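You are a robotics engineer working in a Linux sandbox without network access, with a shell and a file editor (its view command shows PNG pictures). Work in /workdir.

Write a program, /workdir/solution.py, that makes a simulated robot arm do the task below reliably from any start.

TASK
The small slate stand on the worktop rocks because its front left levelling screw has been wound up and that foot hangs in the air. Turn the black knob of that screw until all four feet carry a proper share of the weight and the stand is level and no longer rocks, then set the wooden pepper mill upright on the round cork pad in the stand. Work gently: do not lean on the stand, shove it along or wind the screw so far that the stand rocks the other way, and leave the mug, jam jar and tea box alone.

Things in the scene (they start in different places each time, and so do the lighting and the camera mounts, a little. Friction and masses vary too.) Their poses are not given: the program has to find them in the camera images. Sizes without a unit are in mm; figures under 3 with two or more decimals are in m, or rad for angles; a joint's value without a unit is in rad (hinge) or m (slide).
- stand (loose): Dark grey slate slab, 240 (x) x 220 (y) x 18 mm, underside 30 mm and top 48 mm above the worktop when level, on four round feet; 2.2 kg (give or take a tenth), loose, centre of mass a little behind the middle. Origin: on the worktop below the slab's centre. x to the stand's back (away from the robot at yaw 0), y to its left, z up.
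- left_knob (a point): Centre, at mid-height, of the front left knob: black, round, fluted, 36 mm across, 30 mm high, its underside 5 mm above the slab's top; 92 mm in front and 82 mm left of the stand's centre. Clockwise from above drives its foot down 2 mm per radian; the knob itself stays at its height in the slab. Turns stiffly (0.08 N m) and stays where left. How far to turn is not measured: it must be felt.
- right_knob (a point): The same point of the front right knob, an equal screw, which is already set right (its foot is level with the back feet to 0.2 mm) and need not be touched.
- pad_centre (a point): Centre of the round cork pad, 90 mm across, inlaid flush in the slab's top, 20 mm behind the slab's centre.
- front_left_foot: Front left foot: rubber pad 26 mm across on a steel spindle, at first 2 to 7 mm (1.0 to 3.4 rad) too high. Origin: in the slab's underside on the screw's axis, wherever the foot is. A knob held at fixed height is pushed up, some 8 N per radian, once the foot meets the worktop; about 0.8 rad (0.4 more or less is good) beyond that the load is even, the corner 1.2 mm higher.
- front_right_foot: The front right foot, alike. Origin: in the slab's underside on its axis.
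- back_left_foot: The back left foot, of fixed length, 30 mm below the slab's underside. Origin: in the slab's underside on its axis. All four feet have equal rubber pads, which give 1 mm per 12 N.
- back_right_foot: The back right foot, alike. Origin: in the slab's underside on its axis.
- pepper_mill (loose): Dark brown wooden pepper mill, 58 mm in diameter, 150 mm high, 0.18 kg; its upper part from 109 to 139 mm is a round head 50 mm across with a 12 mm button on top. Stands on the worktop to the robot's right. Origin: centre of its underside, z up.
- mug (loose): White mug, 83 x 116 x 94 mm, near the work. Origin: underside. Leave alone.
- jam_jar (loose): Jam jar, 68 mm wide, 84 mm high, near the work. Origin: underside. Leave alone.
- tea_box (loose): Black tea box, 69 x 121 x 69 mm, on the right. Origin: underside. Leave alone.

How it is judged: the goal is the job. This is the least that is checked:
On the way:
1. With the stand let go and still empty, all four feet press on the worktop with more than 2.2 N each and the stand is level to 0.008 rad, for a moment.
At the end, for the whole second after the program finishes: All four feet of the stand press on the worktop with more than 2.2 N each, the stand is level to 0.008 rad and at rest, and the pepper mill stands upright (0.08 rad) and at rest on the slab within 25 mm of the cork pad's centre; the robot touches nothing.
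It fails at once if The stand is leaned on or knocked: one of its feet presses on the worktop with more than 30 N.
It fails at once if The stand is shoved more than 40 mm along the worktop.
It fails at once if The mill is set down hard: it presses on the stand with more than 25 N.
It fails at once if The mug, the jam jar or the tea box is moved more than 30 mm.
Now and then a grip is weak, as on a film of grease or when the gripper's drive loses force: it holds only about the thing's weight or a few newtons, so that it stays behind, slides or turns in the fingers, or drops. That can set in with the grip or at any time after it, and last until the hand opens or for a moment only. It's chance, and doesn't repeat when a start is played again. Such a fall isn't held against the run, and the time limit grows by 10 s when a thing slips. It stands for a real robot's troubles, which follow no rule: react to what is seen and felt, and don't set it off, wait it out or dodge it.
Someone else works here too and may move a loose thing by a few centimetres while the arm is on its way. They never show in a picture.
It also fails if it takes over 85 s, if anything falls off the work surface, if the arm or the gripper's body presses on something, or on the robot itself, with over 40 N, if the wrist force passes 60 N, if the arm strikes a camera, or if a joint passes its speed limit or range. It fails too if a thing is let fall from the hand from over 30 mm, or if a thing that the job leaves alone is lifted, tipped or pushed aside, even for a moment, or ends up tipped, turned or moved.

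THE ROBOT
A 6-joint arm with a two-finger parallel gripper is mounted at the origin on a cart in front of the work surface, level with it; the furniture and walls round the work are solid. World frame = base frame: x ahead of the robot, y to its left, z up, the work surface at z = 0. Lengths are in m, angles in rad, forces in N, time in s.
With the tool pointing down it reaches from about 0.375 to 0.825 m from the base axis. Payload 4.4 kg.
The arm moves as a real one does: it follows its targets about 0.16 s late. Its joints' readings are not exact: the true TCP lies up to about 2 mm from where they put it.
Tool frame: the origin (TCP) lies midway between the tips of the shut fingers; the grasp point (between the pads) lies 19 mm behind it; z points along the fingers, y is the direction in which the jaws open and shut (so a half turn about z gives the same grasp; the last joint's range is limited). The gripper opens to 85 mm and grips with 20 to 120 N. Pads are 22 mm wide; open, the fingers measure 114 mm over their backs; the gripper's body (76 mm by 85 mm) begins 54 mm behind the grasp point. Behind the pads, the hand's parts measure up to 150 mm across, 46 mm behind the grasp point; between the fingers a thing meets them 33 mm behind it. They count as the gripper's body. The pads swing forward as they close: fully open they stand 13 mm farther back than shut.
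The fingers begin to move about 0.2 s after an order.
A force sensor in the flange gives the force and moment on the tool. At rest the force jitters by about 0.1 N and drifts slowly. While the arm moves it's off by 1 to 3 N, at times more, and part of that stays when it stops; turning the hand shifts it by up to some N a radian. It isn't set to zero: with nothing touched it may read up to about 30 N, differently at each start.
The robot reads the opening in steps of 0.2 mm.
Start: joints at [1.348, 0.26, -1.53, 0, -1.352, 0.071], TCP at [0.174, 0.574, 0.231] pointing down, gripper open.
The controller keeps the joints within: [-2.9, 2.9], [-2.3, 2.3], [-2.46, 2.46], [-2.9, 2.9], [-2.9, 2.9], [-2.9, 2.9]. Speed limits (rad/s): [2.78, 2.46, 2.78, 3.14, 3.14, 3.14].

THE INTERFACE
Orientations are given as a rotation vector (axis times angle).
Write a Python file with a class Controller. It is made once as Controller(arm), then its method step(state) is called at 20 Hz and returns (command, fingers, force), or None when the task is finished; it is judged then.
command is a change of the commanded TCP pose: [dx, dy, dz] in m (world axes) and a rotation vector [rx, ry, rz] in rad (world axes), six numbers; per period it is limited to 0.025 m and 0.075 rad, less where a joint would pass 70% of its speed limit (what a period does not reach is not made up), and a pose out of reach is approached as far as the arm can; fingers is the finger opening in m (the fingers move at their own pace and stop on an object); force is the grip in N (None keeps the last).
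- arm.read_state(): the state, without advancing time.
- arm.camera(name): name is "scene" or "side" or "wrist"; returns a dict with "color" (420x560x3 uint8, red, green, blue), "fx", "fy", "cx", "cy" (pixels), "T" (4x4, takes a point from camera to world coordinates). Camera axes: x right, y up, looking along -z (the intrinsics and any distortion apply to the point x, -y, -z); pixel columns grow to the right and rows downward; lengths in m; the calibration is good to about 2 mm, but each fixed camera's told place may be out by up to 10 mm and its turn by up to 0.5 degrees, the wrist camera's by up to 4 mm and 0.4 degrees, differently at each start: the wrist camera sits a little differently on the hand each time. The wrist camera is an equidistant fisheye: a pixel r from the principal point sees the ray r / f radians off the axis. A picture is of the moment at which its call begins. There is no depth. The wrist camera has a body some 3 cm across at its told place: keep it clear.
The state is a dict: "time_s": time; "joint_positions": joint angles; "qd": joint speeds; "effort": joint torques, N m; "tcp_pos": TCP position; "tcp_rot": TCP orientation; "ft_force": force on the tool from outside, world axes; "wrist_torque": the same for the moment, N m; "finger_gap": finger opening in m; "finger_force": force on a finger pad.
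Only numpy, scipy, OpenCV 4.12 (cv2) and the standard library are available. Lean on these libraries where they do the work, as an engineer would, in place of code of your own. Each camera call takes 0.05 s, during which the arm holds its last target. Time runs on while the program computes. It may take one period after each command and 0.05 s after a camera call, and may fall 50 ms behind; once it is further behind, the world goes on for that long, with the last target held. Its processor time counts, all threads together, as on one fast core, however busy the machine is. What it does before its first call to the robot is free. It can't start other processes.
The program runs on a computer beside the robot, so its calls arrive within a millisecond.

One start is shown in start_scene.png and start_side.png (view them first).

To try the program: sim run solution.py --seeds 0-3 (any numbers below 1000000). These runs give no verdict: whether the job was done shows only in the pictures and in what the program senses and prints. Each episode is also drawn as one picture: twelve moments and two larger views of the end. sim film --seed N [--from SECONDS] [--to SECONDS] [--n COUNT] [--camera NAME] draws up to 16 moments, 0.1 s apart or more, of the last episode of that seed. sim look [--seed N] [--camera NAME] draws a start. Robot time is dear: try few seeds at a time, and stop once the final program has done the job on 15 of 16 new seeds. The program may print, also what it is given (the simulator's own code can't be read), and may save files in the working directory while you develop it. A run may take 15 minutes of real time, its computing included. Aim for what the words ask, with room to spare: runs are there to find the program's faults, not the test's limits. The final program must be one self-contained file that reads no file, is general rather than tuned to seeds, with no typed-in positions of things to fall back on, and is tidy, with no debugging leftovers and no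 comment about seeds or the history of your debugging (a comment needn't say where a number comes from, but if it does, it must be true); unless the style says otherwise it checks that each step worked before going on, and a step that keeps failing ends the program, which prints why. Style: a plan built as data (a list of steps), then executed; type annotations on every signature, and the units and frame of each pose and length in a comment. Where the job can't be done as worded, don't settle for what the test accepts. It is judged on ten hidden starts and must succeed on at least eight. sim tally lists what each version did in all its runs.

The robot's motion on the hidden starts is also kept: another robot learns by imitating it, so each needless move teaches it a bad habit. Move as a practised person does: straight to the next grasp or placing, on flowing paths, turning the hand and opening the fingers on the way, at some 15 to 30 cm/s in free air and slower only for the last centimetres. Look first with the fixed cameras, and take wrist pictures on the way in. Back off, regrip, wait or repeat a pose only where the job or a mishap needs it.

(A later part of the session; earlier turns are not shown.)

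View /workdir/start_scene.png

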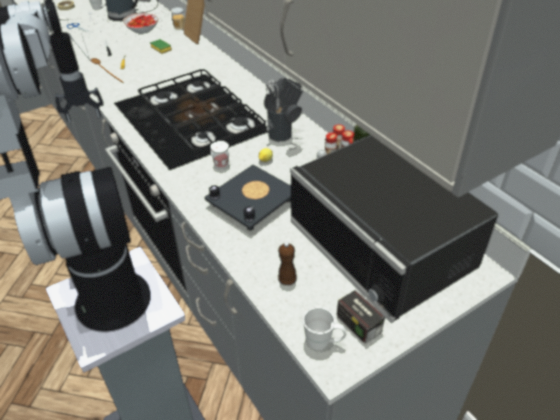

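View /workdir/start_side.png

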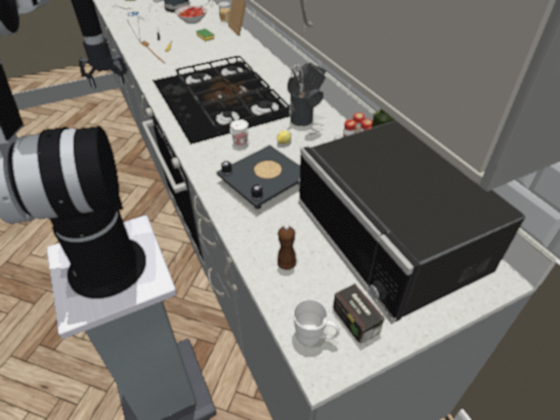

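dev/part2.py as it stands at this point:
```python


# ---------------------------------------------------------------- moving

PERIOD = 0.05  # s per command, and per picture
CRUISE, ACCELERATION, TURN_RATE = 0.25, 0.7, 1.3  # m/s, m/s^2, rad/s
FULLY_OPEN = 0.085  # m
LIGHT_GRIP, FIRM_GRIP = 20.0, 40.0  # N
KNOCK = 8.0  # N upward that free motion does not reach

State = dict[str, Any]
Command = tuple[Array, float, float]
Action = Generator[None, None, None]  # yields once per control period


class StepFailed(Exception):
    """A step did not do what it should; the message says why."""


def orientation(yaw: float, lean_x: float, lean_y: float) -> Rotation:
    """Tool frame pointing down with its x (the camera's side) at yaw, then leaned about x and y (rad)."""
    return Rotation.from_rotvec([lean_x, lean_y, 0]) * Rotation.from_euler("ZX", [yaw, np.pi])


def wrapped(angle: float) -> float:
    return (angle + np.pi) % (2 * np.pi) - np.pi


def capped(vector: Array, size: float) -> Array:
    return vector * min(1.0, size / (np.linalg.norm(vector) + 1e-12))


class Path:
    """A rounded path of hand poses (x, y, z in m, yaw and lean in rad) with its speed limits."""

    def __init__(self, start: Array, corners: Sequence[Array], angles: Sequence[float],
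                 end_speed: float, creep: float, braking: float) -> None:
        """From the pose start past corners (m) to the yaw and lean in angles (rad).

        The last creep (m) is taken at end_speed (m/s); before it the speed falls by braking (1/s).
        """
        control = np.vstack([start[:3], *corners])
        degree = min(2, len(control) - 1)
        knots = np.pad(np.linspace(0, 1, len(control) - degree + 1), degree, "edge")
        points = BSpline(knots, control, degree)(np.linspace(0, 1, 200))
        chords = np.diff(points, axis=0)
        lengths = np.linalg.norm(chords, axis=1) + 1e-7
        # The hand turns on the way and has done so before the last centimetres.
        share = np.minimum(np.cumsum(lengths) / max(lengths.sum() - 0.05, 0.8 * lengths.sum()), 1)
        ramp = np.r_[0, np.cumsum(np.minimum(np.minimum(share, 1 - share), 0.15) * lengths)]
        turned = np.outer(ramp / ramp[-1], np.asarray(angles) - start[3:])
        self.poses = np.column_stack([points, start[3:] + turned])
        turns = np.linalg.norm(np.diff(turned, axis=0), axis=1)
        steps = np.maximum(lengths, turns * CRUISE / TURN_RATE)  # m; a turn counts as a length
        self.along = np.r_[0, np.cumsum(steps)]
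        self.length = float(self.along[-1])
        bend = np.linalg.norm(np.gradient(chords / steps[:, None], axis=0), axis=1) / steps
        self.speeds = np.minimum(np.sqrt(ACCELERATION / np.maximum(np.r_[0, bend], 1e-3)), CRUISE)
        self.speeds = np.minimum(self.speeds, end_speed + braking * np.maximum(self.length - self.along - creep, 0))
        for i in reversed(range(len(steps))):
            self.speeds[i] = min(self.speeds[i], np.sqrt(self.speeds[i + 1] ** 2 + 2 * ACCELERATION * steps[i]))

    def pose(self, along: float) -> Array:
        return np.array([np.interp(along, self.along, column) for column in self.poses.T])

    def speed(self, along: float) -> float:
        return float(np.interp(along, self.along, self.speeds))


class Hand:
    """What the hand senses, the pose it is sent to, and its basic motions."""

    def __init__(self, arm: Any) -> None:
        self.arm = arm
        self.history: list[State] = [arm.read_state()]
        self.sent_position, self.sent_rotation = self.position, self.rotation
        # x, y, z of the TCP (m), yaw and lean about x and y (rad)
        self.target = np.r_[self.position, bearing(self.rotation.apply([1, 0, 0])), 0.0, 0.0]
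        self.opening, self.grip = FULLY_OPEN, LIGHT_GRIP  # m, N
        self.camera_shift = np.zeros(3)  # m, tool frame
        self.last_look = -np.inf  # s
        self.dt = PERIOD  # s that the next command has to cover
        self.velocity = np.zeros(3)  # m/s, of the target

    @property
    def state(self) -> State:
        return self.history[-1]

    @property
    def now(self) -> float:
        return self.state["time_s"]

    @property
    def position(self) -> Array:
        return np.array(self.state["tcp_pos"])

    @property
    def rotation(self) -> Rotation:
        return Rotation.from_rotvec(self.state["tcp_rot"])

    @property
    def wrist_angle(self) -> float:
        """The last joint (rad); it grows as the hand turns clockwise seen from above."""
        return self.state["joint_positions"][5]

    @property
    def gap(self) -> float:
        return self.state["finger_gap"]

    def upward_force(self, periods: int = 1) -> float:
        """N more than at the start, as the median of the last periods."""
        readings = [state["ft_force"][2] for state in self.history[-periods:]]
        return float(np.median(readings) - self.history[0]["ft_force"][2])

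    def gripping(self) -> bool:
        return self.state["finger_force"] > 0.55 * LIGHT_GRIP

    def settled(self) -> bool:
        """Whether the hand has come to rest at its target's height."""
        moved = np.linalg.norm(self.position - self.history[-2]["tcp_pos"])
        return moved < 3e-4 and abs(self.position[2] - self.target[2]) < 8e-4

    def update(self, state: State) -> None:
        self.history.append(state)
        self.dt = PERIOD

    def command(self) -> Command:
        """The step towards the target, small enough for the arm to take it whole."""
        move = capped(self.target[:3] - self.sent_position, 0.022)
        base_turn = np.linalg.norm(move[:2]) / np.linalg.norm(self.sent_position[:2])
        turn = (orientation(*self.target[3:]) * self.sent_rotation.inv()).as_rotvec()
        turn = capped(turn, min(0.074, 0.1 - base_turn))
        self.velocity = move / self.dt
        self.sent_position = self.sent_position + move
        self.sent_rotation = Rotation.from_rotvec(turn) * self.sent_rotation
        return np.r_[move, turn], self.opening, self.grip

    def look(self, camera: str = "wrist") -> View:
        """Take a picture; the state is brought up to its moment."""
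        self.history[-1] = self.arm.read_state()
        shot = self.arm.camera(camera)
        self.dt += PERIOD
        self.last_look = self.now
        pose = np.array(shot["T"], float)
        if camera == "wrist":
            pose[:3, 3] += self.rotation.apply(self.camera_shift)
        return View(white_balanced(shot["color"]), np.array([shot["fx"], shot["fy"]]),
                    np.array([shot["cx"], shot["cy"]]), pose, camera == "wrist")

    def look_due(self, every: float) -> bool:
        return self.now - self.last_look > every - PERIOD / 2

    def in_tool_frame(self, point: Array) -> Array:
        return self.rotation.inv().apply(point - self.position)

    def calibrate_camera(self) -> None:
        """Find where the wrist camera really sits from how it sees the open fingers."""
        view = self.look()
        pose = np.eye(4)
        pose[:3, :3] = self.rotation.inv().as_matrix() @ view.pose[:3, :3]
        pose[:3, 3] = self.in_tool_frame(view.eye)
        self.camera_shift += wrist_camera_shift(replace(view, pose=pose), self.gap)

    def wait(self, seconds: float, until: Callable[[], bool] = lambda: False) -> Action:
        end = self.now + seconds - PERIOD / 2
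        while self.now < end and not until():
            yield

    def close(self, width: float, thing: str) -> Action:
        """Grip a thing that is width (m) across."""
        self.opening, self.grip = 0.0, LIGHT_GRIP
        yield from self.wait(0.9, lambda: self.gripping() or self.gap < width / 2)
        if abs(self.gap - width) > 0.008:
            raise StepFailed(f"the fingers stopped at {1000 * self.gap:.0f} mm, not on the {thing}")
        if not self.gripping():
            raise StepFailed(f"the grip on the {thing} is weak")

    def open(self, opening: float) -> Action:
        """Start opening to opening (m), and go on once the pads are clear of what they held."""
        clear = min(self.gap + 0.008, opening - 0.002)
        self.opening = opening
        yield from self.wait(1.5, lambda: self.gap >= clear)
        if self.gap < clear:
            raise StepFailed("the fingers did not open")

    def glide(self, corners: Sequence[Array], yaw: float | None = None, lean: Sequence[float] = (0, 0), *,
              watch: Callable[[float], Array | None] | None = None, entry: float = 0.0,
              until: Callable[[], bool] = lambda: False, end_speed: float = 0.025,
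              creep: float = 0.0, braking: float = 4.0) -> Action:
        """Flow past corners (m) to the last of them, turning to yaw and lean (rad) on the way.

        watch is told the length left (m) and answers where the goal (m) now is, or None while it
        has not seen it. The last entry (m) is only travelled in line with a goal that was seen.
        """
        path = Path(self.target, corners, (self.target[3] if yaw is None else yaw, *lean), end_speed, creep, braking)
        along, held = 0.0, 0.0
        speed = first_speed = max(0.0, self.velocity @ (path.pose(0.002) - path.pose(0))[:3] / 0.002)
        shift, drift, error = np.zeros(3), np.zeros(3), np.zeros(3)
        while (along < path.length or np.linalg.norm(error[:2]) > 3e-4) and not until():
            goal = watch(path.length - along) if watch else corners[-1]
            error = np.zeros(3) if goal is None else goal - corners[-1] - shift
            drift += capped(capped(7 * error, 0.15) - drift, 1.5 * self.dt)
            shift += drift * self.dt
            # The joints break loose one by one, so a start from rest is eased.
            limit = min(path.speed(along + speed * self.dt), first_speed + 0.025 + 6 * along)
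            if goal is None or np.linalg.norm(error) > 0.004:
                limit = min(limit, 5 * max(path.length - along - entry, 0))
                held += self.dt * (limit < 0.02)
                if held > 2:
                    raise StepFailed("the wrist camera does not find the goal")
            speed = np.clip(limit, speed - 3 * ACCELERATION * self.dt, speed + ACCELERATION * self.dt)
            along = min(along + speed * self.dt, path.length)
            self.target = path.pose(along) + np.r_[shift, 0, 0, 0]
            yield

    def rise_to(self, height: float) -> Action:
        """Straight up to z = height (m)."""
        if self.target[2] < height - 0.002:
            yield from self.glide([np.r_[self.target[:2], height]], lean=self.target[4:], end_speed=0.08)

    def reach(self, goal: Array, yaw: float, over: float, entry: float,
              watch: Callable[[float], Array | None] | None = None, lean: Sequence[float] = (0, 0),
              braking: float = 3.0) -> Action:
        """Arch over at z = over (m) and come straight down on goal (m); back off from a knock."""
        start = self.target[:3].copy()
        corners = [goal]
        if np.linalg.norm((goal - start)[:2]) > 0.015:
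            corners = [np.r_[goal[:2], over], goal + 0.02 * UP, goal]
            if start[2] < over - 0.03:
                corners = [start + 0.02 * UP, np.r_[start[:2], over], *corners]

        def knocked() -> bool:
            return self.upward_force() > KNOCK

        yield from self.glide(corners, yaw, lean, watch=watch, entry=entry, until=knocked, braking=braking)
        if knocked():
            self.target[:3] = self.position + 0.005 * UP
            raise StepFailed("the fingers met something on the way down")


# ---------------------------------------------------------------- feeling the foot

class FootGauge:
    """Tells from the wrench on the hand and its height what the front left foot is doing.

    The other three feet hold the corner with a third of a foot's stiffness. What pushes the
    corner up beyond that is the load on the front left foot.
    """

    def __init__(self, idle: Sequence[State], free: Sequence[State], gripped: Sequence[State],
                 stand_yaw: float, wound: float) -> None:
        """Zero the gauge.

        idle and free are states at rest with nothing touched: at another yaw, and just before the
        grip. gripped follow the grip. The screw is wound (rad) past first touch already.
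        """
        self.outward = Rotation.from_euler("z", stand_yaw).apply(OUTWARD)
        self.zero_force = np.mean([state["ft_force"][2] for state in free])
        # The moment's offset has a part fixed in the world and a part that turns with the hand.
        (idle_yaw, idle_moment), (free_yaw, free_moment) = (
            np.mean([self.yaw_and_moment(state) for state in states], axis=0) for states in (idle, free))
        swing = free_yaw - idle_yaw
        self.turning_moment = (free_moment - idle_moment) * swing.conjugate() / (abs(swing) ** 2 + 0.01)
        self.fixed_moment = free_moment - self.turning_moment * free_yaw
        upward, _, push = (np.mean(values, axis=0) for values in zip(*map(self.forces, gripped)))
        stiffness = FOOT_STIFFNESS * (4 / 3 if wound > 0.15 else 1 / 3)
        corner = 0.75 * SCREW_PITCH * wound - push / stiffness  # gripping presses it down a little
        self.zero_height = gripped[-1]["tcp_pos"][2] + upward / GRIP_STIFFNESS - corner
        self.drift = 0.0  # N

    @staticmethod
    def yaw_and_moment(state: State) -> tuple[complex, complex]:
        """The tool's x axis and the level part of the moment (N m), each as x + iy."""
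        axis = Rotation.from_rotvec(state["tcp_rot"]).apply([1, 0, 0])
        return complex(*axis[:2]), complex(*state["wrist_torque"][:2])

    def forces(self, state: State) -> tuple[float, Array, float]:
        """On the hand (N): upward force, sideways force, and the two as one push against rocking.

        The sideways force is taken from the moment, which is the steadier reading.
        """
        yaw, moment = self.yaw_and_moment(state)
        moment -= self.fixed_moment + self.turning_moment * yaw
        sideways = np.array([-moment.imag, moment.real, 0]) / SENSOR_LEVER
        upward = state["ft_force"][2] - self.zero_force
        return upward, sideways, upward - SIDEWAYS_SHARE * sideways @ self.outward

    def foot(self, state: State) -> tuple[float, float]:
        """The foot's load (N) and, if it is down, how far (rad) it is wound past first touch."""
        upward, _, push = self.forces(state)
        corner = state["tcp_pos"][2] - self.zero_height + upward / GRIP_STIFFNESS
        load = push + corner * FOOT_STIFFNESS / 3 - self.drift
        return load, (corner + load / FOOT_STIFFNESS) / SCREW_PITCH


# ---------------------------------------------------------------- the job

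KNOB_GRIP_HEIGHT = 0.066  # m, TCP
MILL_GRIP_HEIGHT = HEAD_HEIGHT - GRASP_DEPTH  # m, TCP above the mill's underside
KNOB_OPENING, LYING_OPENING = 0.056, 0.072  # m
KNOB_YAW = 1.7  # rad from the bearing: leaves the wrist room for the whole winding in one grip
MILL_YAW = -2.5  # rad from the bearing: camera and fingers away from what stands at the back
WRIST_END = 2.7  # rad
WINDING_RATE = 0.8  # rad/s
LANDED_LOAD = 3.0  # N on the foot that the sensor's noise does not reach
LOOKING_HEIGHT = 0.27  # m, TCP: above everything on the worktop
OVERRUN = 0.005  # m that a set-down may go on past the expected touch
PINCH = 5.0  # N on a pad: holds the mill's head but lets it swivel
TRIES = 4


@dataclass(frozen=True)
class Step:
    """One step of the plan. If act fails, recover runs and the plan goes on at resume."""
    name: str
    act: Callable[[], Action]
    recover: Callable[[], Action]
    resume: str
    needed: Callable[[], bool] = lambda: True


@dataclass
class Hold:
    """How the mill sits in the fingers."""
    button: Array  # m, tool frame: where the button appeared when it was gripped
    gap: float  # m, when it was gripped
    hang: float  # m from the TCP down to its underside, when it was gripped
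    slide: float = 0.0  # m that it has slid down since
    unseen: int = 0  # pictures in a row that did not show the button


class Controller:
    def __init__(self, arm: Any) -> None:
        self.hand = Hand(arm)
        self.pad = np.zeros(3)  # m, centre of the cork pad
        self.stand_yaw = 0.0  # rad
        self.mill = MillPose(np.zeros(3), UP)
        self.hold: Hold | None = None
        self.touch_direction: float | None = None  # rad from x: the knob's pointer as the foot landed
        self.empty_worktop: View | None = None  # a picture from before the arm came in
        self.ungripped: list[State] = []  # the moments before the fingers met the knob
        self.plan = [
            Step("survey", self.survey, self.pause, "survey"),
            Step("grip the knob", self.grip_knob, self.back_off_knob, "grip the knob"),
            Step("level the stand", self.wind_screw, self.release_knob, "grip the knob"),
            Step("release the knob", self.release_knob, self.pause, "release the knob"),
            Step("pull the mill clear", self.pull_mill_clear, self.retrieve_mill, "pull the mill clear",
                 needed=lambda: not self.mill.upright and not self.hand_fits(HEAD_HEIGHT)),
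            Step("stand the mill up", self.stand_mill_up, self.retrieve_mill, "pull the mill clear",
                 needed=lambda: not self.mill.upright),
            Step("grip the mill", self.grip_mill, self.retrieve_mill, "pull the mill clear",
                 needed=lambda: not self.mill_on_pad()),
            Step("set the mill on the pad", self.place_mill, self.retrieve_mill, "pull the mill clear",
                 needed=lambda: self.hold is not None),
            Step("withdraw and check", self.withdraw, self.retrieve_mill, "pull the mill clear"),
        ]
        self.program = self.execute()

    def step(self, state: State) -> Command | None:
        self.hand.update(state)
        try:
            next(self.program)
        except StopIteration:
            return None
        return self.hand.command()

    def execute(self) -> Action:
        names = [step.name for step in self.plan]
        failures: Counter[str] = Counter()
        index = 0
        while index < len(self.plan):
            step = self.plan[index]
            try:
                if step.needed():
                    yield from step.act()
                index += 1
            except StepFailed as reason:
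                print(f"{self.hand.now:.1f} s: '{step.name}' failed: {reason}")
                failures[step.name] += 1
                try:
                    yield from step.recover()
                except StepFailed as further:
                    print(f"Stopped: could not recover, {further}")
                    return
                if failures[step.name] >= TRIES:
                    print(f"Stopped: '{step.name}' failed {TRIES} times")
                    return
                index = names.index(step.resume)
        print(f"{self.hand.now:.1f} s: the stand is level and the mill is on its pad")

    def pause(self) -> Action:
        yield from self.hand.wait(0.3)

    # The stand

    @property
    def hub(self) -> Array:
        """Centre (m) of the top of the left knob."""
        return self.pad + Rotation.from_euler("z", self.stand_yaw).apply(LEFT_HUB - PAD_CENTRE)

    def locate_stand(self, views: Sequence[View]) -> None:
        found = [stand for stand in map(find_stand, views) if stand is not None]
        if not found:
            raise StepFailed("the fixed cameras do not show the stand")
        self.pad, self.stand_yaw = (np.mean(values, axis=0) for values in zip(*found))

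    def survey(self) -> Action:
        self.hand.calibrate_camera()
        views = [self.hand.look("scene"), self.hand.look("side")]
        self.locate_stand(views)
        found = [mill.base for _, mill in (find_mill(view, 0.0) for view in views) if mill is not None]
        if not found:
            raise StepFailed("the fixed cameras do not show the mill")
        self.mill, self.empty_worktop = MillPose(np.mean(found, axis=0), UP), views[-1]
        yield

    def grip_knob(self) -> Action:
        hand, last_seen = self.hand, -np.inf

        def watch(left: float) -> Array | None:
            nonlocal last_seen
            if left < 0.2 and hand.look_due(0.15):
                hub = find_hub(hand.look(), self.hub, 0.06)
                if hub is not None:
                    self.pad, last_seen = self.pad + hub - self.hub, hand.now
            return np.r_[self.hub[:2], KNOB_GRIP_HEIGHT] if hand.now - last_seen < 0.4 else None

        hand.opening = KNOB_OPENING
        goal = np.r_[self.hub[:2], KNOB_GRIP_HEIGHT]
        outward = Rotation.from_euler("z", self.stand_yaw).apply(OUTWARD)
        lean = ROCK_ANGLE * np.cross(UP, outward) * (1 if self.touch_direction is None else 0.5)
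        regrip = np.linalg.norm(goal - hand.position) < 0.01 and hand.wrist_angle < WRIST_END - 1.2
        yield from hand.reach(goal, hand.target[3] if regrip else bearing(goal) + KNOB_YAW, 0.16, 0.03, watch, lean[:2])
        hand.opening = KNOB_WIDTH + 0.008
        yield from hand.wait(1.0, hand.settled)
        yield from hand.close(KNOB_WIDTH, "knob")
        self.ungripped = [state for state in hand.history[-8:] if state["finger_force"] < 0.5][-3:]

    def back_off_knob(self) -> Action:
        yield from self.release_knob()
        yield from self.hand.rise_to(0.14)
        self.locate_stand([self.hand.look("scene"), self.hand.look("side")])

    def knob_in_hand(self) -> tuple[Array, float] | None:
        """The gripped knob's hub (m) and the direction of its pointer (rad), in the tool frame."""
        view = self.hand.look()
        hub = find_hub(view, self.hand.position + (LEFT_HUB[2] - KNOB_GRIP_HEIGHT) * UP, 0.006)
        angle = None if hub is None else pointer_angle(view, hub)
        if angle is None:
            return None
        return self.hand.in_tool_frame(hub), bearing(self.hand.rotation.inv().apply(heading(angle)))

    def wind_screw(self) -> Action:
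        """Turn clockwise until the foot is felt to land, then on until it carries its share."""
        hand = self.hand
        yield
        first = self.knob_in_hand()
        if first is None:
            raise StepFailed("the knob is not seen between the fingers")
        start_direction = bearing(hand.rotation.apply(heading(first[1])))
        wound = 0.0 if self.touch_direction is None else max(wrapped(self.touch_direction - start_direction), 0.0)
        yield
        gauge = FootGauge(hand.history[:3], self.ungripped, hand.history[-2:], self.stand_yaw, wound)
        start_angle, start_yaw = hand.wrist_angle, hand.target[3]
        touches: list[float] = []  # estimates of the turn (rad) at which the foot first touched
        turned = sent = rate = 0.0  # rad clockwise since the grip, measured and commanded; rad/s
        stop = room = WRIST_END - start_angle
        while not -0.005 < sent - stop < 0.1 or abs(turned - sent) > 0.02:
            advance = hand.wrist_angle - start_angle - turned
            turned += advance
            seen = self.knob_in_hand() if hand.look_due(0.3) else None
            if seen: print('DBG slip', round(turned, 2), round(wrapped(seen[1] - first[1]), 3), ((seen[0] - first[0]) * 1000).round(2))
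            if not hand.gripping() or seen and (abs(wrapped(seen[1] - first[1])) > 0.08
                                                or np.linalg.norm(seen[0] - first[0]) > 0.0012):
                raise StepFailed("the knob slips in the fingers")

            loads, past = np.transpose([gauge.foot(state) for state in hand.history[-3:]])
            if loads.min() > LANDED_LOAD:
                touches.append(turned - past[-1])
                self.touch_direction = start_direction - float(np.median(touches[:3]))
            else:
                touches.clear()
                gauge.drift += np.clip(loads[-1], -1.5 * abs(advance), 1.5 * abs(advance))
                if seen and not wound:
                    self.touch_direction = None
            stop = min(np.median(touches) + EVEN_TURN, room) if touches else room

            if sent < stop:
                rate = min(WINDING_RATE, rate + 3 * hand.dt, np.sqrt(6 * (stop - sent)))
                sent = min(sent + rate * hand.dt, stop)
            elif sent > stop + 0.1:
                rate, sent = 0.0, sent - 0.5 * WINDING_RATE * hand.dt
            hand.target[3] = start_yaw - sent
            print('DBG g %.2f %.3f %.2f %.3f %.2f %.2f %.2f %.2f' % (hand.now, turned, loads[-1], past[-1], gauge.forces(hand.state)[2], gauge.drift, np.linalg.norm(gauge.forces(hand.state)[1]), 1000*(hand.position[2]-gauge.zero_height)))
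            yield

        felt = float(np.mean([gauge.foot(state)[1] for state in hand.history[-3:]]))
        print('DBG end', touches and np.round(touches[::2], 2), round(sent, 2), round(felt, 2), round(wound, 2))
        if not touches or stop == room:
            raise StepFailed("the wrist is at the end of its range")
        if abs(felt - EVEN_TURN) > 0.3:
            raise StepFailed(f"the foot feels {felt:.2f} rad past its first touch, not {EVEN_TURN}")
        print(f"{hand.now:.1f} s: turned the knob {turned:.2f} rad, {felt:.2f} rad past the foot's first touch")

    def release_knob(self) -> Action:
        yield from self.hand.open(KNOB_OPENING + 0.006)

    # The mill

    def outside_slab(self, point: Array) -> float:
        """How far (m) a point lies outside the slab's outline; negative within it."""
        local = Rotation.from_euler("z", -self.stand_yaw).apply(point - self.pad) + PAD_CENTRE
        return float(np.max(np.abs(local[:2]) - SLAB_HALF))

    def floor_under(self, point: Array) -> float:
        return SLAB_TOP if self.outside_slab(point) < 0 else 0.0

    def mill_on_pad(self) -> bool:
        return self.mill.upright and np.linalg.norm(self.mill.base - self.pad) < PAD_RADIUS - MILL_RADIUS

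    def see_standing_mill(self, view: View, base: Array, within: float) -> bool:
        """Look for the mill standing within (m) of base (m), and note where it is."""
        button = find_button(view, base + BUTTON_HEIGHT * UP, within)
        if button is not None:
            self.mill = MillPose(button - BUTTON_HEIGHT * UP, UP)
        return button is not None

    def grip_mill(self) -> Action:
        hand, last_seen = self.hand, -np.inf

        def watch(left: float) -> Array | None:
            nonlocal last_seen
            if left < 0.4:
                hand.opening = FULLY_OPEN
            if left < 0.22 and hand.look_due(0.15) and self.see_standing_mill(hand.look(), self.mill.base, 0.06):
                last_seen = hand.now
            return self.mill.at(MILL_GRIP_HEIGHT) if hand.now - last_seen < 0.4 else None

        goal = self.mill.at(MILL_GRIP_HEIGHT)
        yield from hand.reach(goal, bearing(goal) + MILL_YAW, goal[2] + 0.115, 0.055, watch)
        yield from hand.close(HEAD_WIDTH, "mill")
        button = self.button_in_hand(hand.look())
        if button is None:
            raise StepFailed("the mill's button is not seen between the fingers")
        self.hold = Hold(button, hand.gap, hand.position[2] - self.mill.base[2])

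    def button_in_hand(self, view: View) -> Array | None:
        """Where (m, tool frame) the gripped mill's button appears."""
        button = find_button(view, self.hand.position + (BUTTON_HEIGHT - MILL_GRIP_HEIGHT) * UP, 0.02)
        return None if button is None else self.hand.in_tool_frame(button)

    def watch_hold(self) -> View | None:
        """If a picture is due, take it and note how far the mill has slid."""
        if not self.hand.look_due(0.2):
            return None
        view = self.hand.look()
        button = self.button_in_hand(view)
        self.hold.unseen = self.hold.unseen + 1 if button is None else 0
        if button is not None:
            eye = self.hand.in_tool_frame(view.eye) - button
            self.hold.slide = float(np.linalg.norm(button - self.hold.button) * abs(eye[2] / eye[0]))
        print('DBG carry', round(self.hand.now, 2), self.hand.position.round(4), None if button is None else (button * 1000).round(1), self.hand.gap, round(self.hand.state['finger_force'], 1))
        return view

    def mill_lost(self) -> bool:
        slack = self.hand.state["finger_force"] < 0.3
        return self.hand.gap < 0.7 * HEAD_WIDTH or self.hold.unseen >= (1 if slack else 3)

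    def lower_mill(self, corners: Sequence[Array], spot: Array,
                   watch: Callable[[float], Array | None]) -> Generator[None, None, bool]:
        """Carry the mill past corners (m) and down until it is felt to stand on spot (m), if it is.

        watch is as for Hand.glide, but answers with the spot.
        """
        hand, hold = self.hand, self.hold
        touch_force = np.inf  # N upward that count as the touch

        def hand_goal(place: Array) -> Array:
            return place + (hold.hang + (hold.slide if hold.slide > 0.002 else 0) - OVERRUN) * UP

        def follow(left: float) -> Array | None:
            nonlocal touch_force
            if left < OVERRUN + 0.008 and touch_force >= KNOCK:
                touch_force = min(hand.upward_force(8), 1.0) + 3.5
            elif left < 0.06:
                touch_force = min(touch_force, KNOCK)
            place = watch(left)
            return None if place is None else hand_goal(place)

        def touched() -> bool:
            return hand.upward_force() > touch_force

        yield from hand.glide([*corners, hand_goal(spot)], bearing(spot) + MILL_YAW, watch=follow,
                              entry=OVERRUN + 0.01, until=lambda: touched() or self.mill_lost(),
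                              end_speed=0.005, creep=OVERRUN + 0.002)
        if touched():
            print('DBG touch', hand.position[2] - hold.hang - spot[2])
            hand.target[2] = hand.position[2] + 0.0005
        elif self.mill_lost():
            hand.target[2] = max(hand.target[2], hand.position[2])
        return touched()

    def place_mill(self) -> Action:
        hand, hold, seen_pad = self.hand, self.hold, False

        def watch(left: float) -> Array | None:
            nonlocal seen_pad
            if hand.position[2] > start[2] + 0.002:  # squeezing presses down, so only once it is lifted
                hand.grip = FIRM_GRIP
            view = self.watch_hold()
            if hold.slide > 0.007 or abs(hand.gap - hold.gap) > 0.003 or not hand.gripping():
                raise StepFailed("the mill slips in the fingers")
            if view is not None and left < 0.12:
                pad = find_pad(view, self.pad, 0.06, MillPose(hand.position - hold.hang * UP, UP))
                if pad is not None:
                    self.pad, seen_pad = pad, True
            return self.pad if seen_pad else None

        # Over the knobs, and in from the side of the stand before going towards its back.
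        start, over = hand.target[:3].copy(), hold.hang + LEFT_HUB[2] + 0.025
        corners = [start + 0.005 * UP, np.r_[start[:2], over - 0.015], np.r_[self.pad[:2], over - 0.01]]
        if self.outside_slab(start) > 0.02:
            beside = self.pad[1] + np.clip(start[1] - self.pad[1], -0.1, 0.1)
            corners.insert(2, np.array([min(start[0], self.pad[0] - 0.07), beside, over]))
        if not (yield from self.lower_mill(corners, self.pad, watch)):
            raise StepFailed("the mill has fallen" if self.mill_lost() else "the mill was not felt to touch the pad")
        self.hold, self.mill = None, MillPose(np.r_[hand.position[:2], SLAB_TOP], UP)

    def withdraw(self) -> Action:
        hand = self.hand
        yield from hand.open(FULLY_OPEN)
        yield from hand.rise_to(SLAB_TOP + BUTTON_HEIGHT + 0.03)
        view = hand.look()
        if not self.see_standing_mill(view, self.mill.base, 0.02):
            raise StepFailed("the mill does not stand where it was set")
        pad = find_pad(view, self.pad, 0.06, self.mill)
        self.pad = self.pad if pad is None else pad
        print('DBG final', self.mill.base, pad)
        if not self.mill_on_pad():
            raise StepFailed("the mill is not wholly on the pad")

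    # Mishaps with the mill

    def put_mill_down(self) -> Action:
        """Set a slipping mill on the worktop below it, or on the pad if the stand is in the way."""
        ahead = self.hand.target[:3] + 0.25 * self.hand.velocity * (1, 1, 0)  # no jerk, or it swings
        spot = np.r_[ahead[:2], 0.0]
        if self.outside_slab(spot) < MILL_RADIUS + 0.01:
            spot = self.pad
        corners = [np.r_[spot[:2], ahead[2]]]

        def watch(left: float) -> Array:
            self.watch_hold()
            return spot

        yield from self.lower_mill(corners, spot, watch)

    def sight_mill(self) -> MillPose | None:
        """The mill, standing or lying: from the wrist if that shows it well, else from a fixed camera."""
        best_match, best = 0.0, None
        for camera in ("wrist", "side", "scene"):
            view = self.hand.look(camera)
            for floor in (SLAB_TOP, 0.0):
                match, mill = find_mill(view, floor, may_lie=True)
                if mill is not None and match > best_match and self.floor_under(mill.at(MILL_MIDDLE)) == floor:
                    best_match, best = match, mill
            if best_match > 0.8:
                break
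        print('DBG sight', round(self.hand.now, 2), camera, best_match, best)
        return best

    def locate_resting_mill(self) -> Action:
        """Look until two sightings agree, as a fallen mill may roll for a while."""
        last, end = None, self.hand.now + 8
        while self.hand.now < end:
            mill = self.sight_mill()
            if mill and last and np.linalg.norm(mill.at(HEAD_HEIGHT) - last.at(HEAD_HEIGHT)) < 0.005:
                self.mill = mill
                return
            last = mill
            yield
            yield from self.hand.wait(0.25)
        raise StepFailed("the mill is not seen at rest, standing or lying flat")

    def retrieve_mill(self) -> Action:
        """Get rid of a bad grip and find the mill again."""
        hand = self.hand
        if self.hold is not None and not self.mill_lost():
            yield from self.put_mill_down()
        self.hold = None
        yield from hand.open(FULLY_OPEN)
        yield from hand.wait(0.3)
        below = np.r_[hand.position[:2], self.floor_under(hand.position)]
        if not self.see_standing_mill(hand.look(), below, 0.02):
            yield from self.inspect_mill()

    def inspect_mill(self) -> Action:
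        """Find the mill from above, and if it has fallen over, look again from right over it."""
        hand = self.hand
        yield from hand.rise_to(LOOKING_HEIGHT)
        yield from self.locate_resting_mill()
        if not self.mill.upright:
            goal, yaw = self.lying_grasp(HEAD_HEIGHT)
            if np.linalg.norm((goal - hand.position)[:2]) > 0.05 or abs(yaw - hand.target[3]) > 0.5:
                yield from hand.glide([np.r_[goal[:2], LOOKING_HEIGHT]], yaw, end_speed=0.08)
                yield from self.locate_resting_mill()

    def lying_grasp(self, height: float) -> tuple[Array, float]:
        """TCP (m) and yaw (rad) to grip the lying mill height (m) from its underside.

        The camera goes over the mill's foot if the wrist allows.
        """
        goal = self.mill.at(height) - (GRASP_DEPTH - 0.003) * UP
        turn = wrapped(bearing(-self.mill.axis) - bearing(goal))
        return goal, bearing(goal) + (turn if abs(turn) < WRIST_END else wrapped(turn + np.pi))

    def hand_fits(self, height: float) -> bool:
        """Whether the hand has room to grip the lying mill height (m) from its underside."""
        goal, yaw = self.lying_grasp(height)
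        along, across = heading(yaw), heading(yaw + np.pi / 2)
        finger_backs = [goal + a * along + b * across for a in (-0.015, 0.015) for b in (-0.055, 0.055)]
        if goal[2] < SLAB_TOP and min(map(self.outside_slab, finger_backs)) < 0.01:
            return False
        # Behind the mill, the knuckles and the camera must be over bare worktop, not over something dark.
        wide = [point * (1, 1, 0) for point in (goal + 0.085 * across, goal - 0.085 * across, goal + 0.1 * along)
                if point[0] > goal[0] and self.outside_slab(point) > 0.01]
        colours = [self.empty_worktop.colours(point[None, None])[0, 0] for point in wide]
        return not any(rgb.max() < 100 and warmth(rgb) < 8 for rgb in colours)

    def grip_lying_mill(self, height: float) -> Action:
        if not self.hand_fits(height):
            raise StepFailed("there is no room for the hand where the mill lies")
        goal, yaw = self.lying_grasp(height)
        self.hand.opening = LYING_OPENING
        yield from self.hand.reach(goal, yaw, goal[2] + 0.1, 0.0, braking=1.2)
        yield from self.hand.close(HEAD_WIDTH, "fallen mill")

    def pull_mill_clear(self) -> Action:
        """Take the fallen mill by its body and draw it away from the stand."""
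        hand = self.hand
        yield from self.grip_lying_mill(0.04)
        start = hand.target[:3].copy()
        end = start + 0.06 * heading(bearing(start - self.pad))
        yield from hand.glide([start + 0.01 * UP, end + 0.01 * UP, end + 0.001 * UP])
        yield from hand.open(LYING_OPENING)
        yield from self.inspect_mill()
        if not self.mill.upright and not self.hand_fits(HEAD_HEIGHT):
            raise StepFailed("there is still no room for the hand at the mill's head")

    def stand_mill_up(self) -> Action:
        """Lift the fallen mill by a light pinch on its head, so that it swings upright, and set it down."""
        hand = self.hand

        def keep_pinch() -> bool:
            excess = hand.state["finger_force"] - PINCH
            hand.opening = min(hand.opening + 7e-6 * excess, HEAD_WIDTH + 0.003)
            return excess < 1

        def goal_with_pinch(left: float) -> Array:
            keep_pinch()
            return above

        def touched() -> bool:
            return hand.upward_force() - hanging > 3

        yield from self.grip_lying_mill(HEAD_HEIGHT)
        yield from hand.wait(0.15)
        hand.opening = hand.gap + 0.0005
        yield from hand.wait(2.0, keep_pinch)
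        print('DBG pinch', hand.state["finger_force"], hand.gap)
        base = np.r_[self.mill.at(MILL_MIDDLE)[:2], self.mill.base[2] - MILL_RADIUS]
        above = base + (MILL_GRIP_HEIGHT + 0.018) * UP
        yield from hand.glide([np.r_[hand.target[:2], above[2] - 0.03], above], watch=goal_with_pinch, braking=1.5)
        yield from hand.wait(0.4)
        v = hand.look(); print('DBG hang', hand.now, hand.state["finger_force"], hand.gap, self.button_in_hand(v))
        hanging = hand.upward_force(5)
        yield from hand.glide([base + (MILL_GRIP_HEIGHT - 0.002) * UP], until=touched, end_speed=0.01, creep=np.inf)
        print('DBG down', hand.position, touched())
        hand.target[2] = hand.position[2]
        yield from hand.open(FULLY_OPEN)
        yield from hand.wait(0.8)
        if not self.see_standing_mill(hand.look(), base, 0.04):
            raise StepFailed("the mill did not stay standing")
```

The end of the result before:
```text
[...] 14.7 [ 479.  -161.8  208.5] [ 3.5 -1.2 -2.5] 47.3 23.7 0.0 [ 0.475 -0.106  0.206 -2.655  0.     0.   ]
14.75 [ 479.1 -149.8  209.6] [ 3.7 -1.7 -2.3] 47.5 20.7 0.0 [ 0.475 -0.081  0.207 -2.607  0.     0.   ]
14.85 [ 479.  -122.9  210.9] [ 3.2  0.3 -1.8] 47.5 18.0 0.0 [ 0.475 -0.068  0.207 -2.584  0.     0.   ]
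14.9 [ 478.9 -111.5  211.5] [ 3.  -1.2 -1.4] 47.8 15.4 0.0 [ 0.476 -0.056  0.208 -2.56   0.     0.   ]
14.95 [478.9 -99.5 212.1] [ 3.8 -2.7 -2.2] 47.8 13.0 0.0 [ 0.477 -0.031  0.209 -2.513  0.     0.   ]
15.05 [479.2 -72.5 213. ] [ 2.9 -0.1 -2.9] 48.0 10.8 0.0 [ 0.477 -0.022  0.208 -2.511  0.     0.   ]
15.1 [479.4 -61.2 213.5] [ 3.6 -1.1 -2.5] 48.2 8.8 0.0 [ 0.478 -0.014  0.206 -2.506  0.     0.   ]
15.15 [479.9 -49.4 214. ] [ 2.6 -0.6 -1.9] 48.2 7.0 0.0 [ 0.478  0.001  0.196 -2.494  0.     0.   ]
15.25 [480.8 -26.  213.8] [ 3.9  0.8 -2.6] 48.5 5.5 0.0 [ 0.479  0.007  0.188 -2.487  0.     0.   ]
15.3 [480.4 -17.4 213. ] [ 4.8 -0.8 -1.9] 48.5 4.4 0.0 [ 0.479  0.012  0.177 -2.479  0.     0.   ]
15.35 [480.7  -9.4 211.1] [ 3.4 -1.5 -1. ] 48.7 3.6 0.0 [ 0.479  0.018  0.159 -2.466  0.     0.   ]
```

```bash
cd /workdir && sim film --seed 12 --from 15.4 --to 16 --n 6 --camera scene; sim film --seed 12 --from 15.4 --to 16 --n 6 --camera wrist
```

View /workdir/pics/film_50_12.png

```text
picture: /workdir/pics/part_5_12.png
picture: /workdir/pics/part_6_12.png
```

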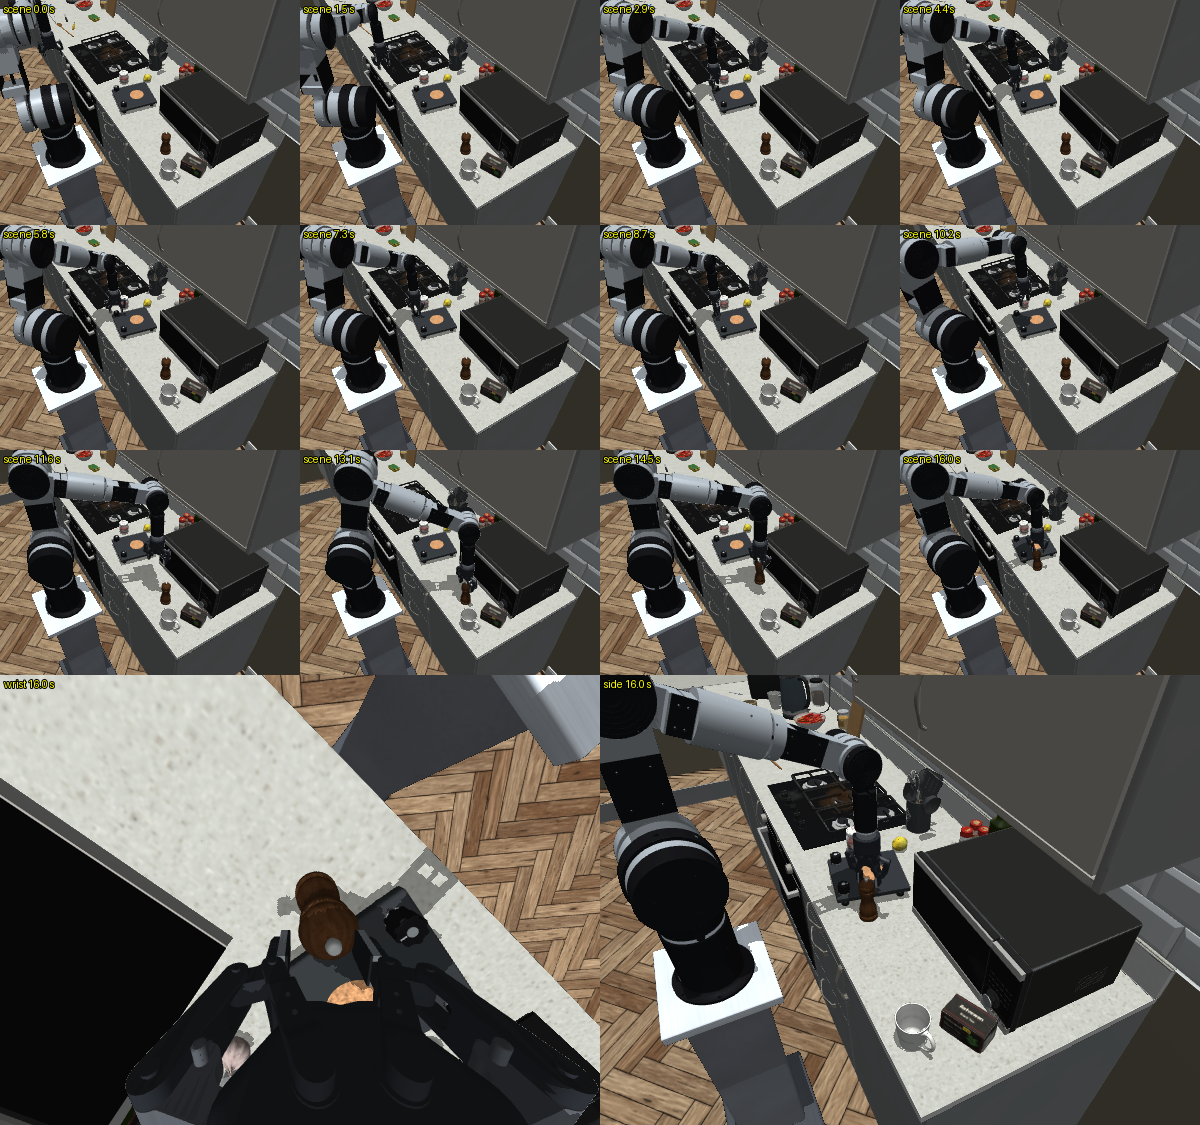

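```bash
cd /workdir && cp dev/part2.py dev/part2_v5.py && python3 - <<'E'
p='dev/part2.py'; s=open(p).read()
def rep(a,b):
    global s
    assert s.count(a)==1,(s.count(a),a); s=s.replace(a,b)
def between(a,b,new):
    global s
    i=s.index(a); j=s.index(b,i); s=s[:i]+new+s[j:]

# gauge
between("    def __init__(self, idle: Sequence[State], free","        self.outward =",'''    def __init__(self, idle: Sequence[State], free: Sequence[State], gripped: Sequence[State],
                 stand_yaw: float) -> None:
        """Zero the gauge.

        idle and free are states at rest with nothing touched: at another yaw, and just before the
        grip. In gripped the knob is held and its foot hangs.
        """
''')
between("        stiffness = FOOT_STIFFNESS * (4","        self.zero_height","        corner = -3 * push / FOOT_STIFFNESS  # m; gripping presses it down a little\n")

rep('''@dataclass
class Hold:''','''@dataclass(frozen=True)
class KnobHold:
    """How the knob sits in the fingers."""
    hub: Array  # m, tool frame
    pointer: float  # rad from the tool's x, about its z


@dataclass
class MillHold:''')
rep("        self.hold: Hold | None = None\n","        self.hold: MillHold | None = None\n        self.knob: KnobHold | None = None\n")
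rep("self.hold = Hold(","self.hold = MillHold(")
rep("        self.touch_direction: float | None = None  # rad from x: the knob's pointer as the foot landed\n",
    "        self.hanging_direction: float | None = None  # rad from x: a pointer at which the foot is clear\n")
rep('''            Step("level the stand",''','''            Step("wind the foot back up", self.unwind_screw, self.release_knob, "grip the knob",
                 needed=lambda: self.hanging_direction is not None),
            Step("level the stand",''')
between("        lean = ROCK_ANGLE *","        hand.opening = KNOB_WIDTH + 0.008",'''        lean = ROCK_ANGLE * np.cross(UP, outward)
        yaw = bearing(goal) + KNOB_YAW
        if self.hanging_direction is not None:  # a second grip turns back only for the room it needs
            yaw = max(hand.target[3], bearing(goal) - WRIST_END + 1.5)
        yield from hand.reach(goal, yaw, 0.16, 0.03, watch, lean[:2])
''')
rep('''if state["finger_force"] < 0.5][-3:]
''','''if state["finger_force"] < 0.5][-3:]
        yield
        self.knob = self.knob_in_hand()
        if self.knob is None:
            raise StepFailed("the knob is not seen between the fingers")
        yield
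''')
between("    def knob_in_hand","            loads, past =",'''    def knob_in_hand(self) -> KnobHold | None:
        hand, view = self.hand, self.hand.look()
        hub = find_hub(view, hand.position + (LEFT_HUB[2] - KNOB_GRIP_HEIGHT) * UP, 0.006)
        angle = None if hub is None else pointer_angle(view, hub)
        if angle is None:
            return None
        return KnobHold(hand.in_tool_frame(hub), bearing(hand.rotation.inv().apply(heading(angle))))

    def pointer_direction(self) -> float:
        """Where (rad, from x) the gripped knob points."""
        return bearing(self.hand.rotation.apply(heading(self.knob.pointer)))

    def watch_knob(self) -> bool:
        """Fail if the knob slips. True if a new picture has shown it firm in the fingers."""
        seen = self.knob_in_hand() if self.hand.look_due(0.3) else None
        slid = seen is not None and (abs(wrapped(seen.pointer - self.knob.pointer)) > 0.08
                                     or np.linalg.norm(seen.hub - self.knob.hub) > 0.0012)
        if slid or not self.hand.gripping():
            raise StepFailed("the knob slips in the fingers")
        return seen is not None

    def unwind_screw(self) -> Action:
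        """After a new grip, turn back until the foot is sure to hang, so that its landing can be felt."""
        hand = self.hand
        goal = hand.target[3] + max(wrapped(self.hanging_direction - self.pointer_direction()), 0.0)
        while abs(wrapped(bearing(hand.rotation.apply([1, 0, 0])) - goal)) > 0.02:
            self.watch_knob()
            hand.target[3] = min(hand.target[3] + WINDING_RATE * hand.dt, goal)
            yield

    def wind_screw(self) -> Action:
        """Turn clockwise until the foot is felt to land, then on until it carries its share."""
        hand = self.hand
        gauge = FootGauge(hand.history[:3], self.ungripped, hand.history[-2:], self.stand_yaw)
        start_angle, start_yaw = hand.wrist_angle, hand.target[3]
        touches: list[float] = []  # estimates of the turn (rad) at which the foot first touched
        turned = sent = rate = 0.0  # rad clockwise since the grip, measured and commanded; rad/s
        stop = room = WRIST_END - start_angle
        while not -0.005 < sent - stop < 0.1 or abs(turned - sent) > 0.04:
            firm = self.watch_knob()
            advance = hand.wrist_angle - start_angle - turned
            turned += advance
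''')
between("            if loads.min() > LANDED_LOAD:","            stop = min(np.median",'''            if firm:
                self.hanging_direction = self.pointer_direction() + past[-1] + CLEAR_TURN
            if loads.min() > LANDED_LOAD:
                touches.append(turned - past[-1])
            else:
                touches.clear()
                gauge.drift += np.clip(loads[-1], -1.5 * abs(advance), 1.5 * abs(advance))
''')
rep(", round(felt, 2), round(wound, 2))",", round(felt, 2))")
rep("LANDED_LOAD =","CLEAR_TURN = 0.35  # rad short of first touch: a new grip does not press the foot down that far\nLANDED_LOAD =")

between("        if touched():\n            print('DBG touch'","        return touched()\n",'''        if touched() or self.mill_lost():
            print('DBG touch', hand.position[2] - hold.hang - spot[2])
            hand.target[2] = hand.position[2] + 0.5 * abs(hand.position[2] - hand.target[2])  # brakes the arm
''')
open(p,'w').write(s)
E
sed -n '/def grip_knob/,/def release_knob/p' dev/part2.py; grep -h -B3 -A8 "slips\|weak" data/out_2*.txt data/[A-F].txt 2>/dev/null | grep -v "DBG g" | head -80
```

```text
    def grip_knob(self) -> Action:
        hand, last_seen = self.hand, -np.inf

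        def watch(left: float) -> Array | None:
            nonlocal last_seen
            if left < 0.2 and hand.look_due(0.15):
                hub = find_hub(hand.look(), self.hub, 0.06)
                if hub is not None:
                    self.pad, last_seen = self.pad + hub - self.hub, hand.now
            return np.r_[self.hub[:2], KNOB_GRIP_HEIGHT] if hand.now - last_seen < 0.4 else None

        hand.opening = KNOB_OPENING
        goal = np.r_[self.hub[:2], KNOB_GRIP_HEIGHT]
        outward = Rotation.from_euler("z", self.stand_yaw).apply(OUTWARD)
        lean = ROCK_ANGLE * np.cross(UP, outward)
        yaw = bearing(goal) + KNOB_YAW
        if self.hanging_direction is not None:  # a second grip turns back only for the room it needs
            yaw = max(hand.target[3], bearing(goal) - WRIST_END + 1.5)
        yield from hand.reach(goal, yaw, 0.16, 0.03, watch, lean[:2])
        hand.opening = KNOB_WIDTH + 0.008
        yield from hand.wait(1.0, hand.settled)
        yield from hand.close(KNOB_WIDTH, "knob")
        self.ungripped = [state for state in hand.history[-8:] if state["finger_force"] < 0.5][-3:]
        yield
        self.knob = self.knob_in_hand()
        if self.knob is None:
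            raise StepFailed("the knob is not seen between the fingers")
        yield

    def back_off_knob(self) -> Action:
        yield from self.release_knob()
        yield from self.hand.rise_to(0.14)
        self.locate_stand([self.hand.look("scene"), self.hand.look("side")])

    def knob_in_hand(self) -> KnobHold | None:
        hand, view = self.hand, self.hand.look()
        hub = find_hub(view, hand.position + (LEFT_HUB[2] - KNOB_GRIP_HEIGHT) * UP, 0.006)
        angle = None if hub is None else pointer_angle(view, hub)
        if angle is None:
            return None
        return KnobHold(hand.in_tool_frame(hub), bearing(hand.rotation.inv().apply(heading(angle))))

    def pointer_direction(self) -> float:
        """Where (rad, from x) the gripped knob points."""
        return bearing(self.hand.rotation.apply(heading(self.knob.pointer)))

    def watch_knob(self) -> bool:
        """Fail if the knob slips. True if a new picture has shown it firm in the fingers."""
        seen = self.knob_in_hand() if self.hand.look_due(0.3) else None
        slid = seen is not None and (abs(wrapped(seen.pointer - self.knob.pointer)) > 0.08
                                     or np.linalg.norm(seen.hub - self.knob.hub) > 0.0012)
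        if slid or not self.hand.gripping():
            raise StepFailed("the knob slips in the fingers")
        return seen is not None

    def unwind_screw(self) -> Action:
        """After a new grip, turn back until the foot is sure to hang, so that its landing can be felt."""
        hand = self.hand
        goal = hand.target[3] + max(wrapped(self.hanging_direction - self.pointer_direction()), 0.0)
        while abs(wrapped(bearing(hand.rotation.apply([1, 0, 0])) - goal)) > 0.02:
            self.watch_knob()
            hand.target[3] = min(hand.target[3] + WINDING_RATE * hand.dt, goal)
            yield

    def wind_screw(self) -> Action:
        """Turn clockwise until the foot is felt to land, then on until it carries its share."""
        hand = self.hand
        gauge = FootGauge(hand.history[:3], self.ungripped, hand.history[-2:], self.stand_yaw)
        start_angle, start_yaw = hand.wrist_angle, hand.target[3]
        touches: list[float] = []  # estimates of the turn (rad) at which the foot first touched
        turned = sent = rate = 0.0  # rad clockwise since the grip, measured and commanded; rad/s
        stop = room = WRIST_END - start_angle
        while not -0.005 < sent - stop < 0.1 or abs(turned - sent) > 0.04:
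            firm = self.watch_knob()
            advance = hand.wrist_angle - start_angle - turned
            turned += advance
            loads, past = np.transpose([gauge.foot(state) for state in hand.history[-3:]])
            if firm:
                self.hanging_direction = self.pointer_direction() + past[-1] + CLEAR_TURN
            if loads.min() > LANDED_LOAD:
                touches.append(turned - past[-1])
            else:
                touches.clear()
                gauge.drift += np.clip(loads[-1], -1.5 * abs(advance), 1.5 * abs(advance))
            stop = min(np.median(touches) + EVEN_TURN, room) if touches else room

            if sent < stop:
                rate = min(WINDING_RATE, rate + 3 * hand.dt, np.sqrt(6 * (stop - sent)))
                sent = min(sent + rate * hand.dt, stop)
            elif sent > stop + 0.1:
                rate, sent = 0.0, sent - 0.5 * WINDING_RATE * hand.dt
            hand.target[3] = start_yaw - sent
            print('DBG g %.2f %.3f %.2f %.3f %.2f %.2f %.2f %.2f' % (hand.now, turned, loads[-1], past[-1], gauge.forces(hand.state)[2], gauge.drift, np.linalg.norm(gauge.forces(hand.state)[1]), 1000*(hand.position[2]-gauge.zero_height)))
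            yield

        felt = float(np.mean([gauge.foot(state)[1] for state in hand.history[-3:]]))
        print('DBG end', touches and np.round(touches[::2], 2), round(sent, 2), round(felt, 2))
        if not touches or stop == room:
            raise StepFailed("the wrist is at the end of its range")
        if abs(felt - EVEN_TURN) > 0.3:
            raise StepFailed(f"the foot feels {felt:.2f} rad past its first touch, not {EVEN_TURN}")
        print(f"{hand.now:.1f} s: turned the knob {turned:.2f} rad, {felt:.2f} rad past the foot's first touch")

    def release_knob(self) -> Action:
    DBG carry 11.35 [ 0.4903 -0.2371  0.1055] [  0.6  -0.4 -40. ] 0.048 20.1
    DBG carry 11.55 [ 0.4825 -0.234   0.1207] [  2.5  -0.  -40. ] 0.048 21.0
    DBG carry 11.75 [ 0.4884 -0.2354  0.1621] [  3.4   0.1 -40. ] 0.048 21.0
    11.8 s: 'set the mill on the pad' failed: the mill slips in the fingers
    DBG carry 11.95 [ 0.4948 -0.213   0.1888] [  2.9   0.1 -40. ] 0.048 21.0
    DBG carry 12.15 [ 0.4927 -0.1825  0.1736] [  2.1   0.1 -40. ] 0.048 21.0
    DBG carry 12.35 [ 0.4886 -0.1702  0.142 ] [  1.9   0.  -40. ] 0.048 21.0
    DBG carry 12.55 [ 0.4888 -0.1694  0.1222] [  2.2  -0.  -40. ] 0.048 21.0
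    DBG carry 12.75 [ 0.489  -0.1687  0.1156] [  2.5   0.  -40. ] 0.048 21.0
    DBG carry 12.95 [ 0.4903 -0.1685  0.1147] [  2.7   0.  -40. ] 0.048 21.0
    DBG carry 13.15 [ 0.49   -0.1683  0.1127] [  2.8   0.  -40. ] 0.048 21.0
    DBG carry 13.35 [ 0.4896 -0.1681  0.1107] [  2.8   0.  -40. ] 0.048 21.0
--
    6.2 s: turned the knob 1.46 rad, 0.79 rad past the foot's first touch
    DBG carry 11.6 [ 0.4913 -0.2364  0.105 ] [ -0.2   0.1 -40. ] 0.048 20.0
    DBG carry 11.8 [ 0.4849 -0.2339  0.1227] [  2.4   0.2 -40. ] 0.048 21.0
    11.8 s: 'set the mill on the pad' failed: the mill slips in the fingers
    DBG carry 12.0 [ 0.4935 -0.237   0.16  ] [  3.    0.2 -40. ] 0.048 21.0
    DBG carry 12.2 [ 0.496  -0.2358  0.1564] [  2.4   0.2 -40. ] 0.048 21.0
    DBG carry 12.4 [ 0.4899 -0.2325  0.1276] [  1.9   0.2 -40. ] 0.048 21.0
    DBG carry 12.6 [ 0.4905 -0.2327  0.1178] [  2.3   0.3 -40. ] 0.048 21.0
    DBG carry 12.8 [ 0.4923 -0.2332  0.1161] [  2.6   0.2 -40. ] 0.048 21.0
    DBG carry 13.0 [ 0.4918 -0.233   0.1131] [  2.7   0.3 -40. ] 0.048 21.0
    DBG carry 13.2 [ 0.4916 -0.2329  0.1113] [  2.7   0.2 -40. ] 0.048 21.0
    DBG carry 13.4 [ 0.4917 -0.233   0.1107] [  2.7   0.2 -40. ] 0.048 21.0
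--
    DBG end [1.68 1.62 1.62 1.6  1.58 1.55] 2.42 0.82 0.0
    7.3 s: turned the knob 2.40 rad, 0.82 rad past the foot's first touch
    DBG carry 11.85 [ 0.4774 -0.2029  0.1056] [  1.1   0.5 -40. ] 0.0468 16.1
    11.9 s: 'set the mill on the pad' failed: the mill slips in the fingers
    DBG carry 12.05 [ 0.4699 -0.2005  0.121 ] [  7.   -0.6 -39.9] 0.04728 2.4
    DBG carry 14.45 [ 0.4776 -0.2003  0.106 ] [  1.    0.5 -40. ] 0.0468 19.2
    DBG carry 14.65 [ 0.4689 -0.1974  0.12  ] [  1.    0.6 -40. ] 0.046560000000000004 20.9
    DBG carry 14.85 [ 0.4758 -0.1967  0.1613] [  0.9   0.6 -40. ] 0.046560000000000004 21.0
    DBG carry 15.05 [ 0.4791 -0.1708  0.1892] [  0.7   0.6 -40. ] 0.046560000000000004 21.0
    DBG carry 15.25 [ 0.4836 -0.1233  0.2076] [  0.8   0.6 -40. ] 0.046560000000000004 21.0
    DBG carry 15.45 [ 0.4826 -0.0728  0.2122] [  0.9   0.6 -40. ] 0.046560000000000004 21.0
    DBG carry 15.65 [ 0.4846 -0.0227  0.2141] [  0.9   0.6 -40. ] 0.046560000000000004 21.0
--
    DBG slip 1.15 0.241 [-0.43 -0.15 -0.  ]
    5.5 s: 'level the stand' failed: the knob slips in the fingers
    DBG slip 0.01 0.006 [0.01 0.1  0.  ]
--
    INJECT mill 13.5 [ 0.444 -0.118  0.206]
    DBG carry 13.55 [ 0.4448 -0.1061  0.2089] [  1.2  -0.3 -40. ] 0.04704 21.0
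    DBG carry 13.75 [ 0.4463 -0.0558  0.2128] [  0.8  -0.3 -40. ] 0.047760000000000004 9.8
    13.9 s: 'set the mill on the pad' failed: the mill slips in the fingers
    DBG carry 13.95 [ 0.4551 -0.0082  0.2128] [  1.6  -0.3 -40. ] 0.04824 4.2
    DBG carry 14.15 [0.4743 0.0229 0.2119] [  2.9  -0.3 -40. ] 0.04848 2.2
    DBG carry 14.35 [0.4948 0.0424 0.2097] [  0.7  -0.7 -40. ] 0.04848 1.5
    DBG carry 14.55 [0.529 0.073 0.201] None 0.04848 0.0
    DBG carry 14.75 [0.5438 0.0884 0.1791] None 0.04848 0.0
    DBG carry 14.95 [0.5507 0.0947 0.1713] None 0.04848 0.0
    DBG carry 15.15 [0.5541 0.0972 0.1664] None 0.04848 0.0
    DBG carry 15.35 [0.5549 0.0981 0.1606] None 0.04848 0.0
--
    DBG slip 1.63 0.195 [-1.7   0.17  0.01]
    6.0 s: 'level the stand' failed: the knob slips in the fingers
    DBG slip 0.01 0.005 [0.03 0.07 0.  ]
--
    INJECT mill 16.0 [ 0.437 -0.078  0.214]
    DBG carry 16.1 [ 0.4398 -0.0552  0.2149] [  0.6   0.1 -40. ] 0.048 21.0
    DBG carry 16.3 [ 0.4446 -0.0063  0.214 ] [  0.9   0.1 -40. ] 0.04872 8.1
    16.4 s: 'set the mill on the pad' failed: the mill slips in the fingers
    DBG carry 16.5 [0.4625 0.0391 0.2154] [ -0.1   0.1 -40. ] 0.0492 4.0
    DBG carry 16.7 [0.4845 0.0676 0.2107] [ -0.9   1.1 -40. ] 0.04944 2.5
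    DBG carry 16.9 [0.5066 0.0859 0.2069] [ -0.7   0.1 -40. ] 0.04944 1.9
    DBG carry 17.1 [0.5324 0.108  0.1905] [  0.5   0.2 -40. ] 0.04968 1.6
    DBG carry 17.3 [0.5383 0.1145 0.1719] [  5.1   0.7 -40. ] 0.04968 1.5
    DBG carry 17.5 [0.5417 0.1171 0.1688] [  5.2  -1.1 -40. ] 0.04968 1.2
    DBG carry 17.7 [0.5441 0.1185 0.1702] None 0.04968 0.0
    DBG carry 17.9 [0.5446 0.119  0.1662] None 0.04968 0.0
--
    DBG slip 1.15 0.199 [-0.47 -0.08  0.  ]
    5.3 s: 'level the stand' failed: the knob slips in the fingers
    DBG slip 0.01 -0.001 [-0.04  0.11  0.  ]
--
    INJECT mill 14.75 [ 0.481 -0.179  0.207]
    DBG carry 14.85 [ 0.4806 -0.1558  0.2096] [  1.2   0.4 -40. ] 0.04752 21.1
    DBG carry 15.05 [ 0.4806 -0.1055  0.2124] [  1.5   0.5 -40. ] 0.04824 6.4
```

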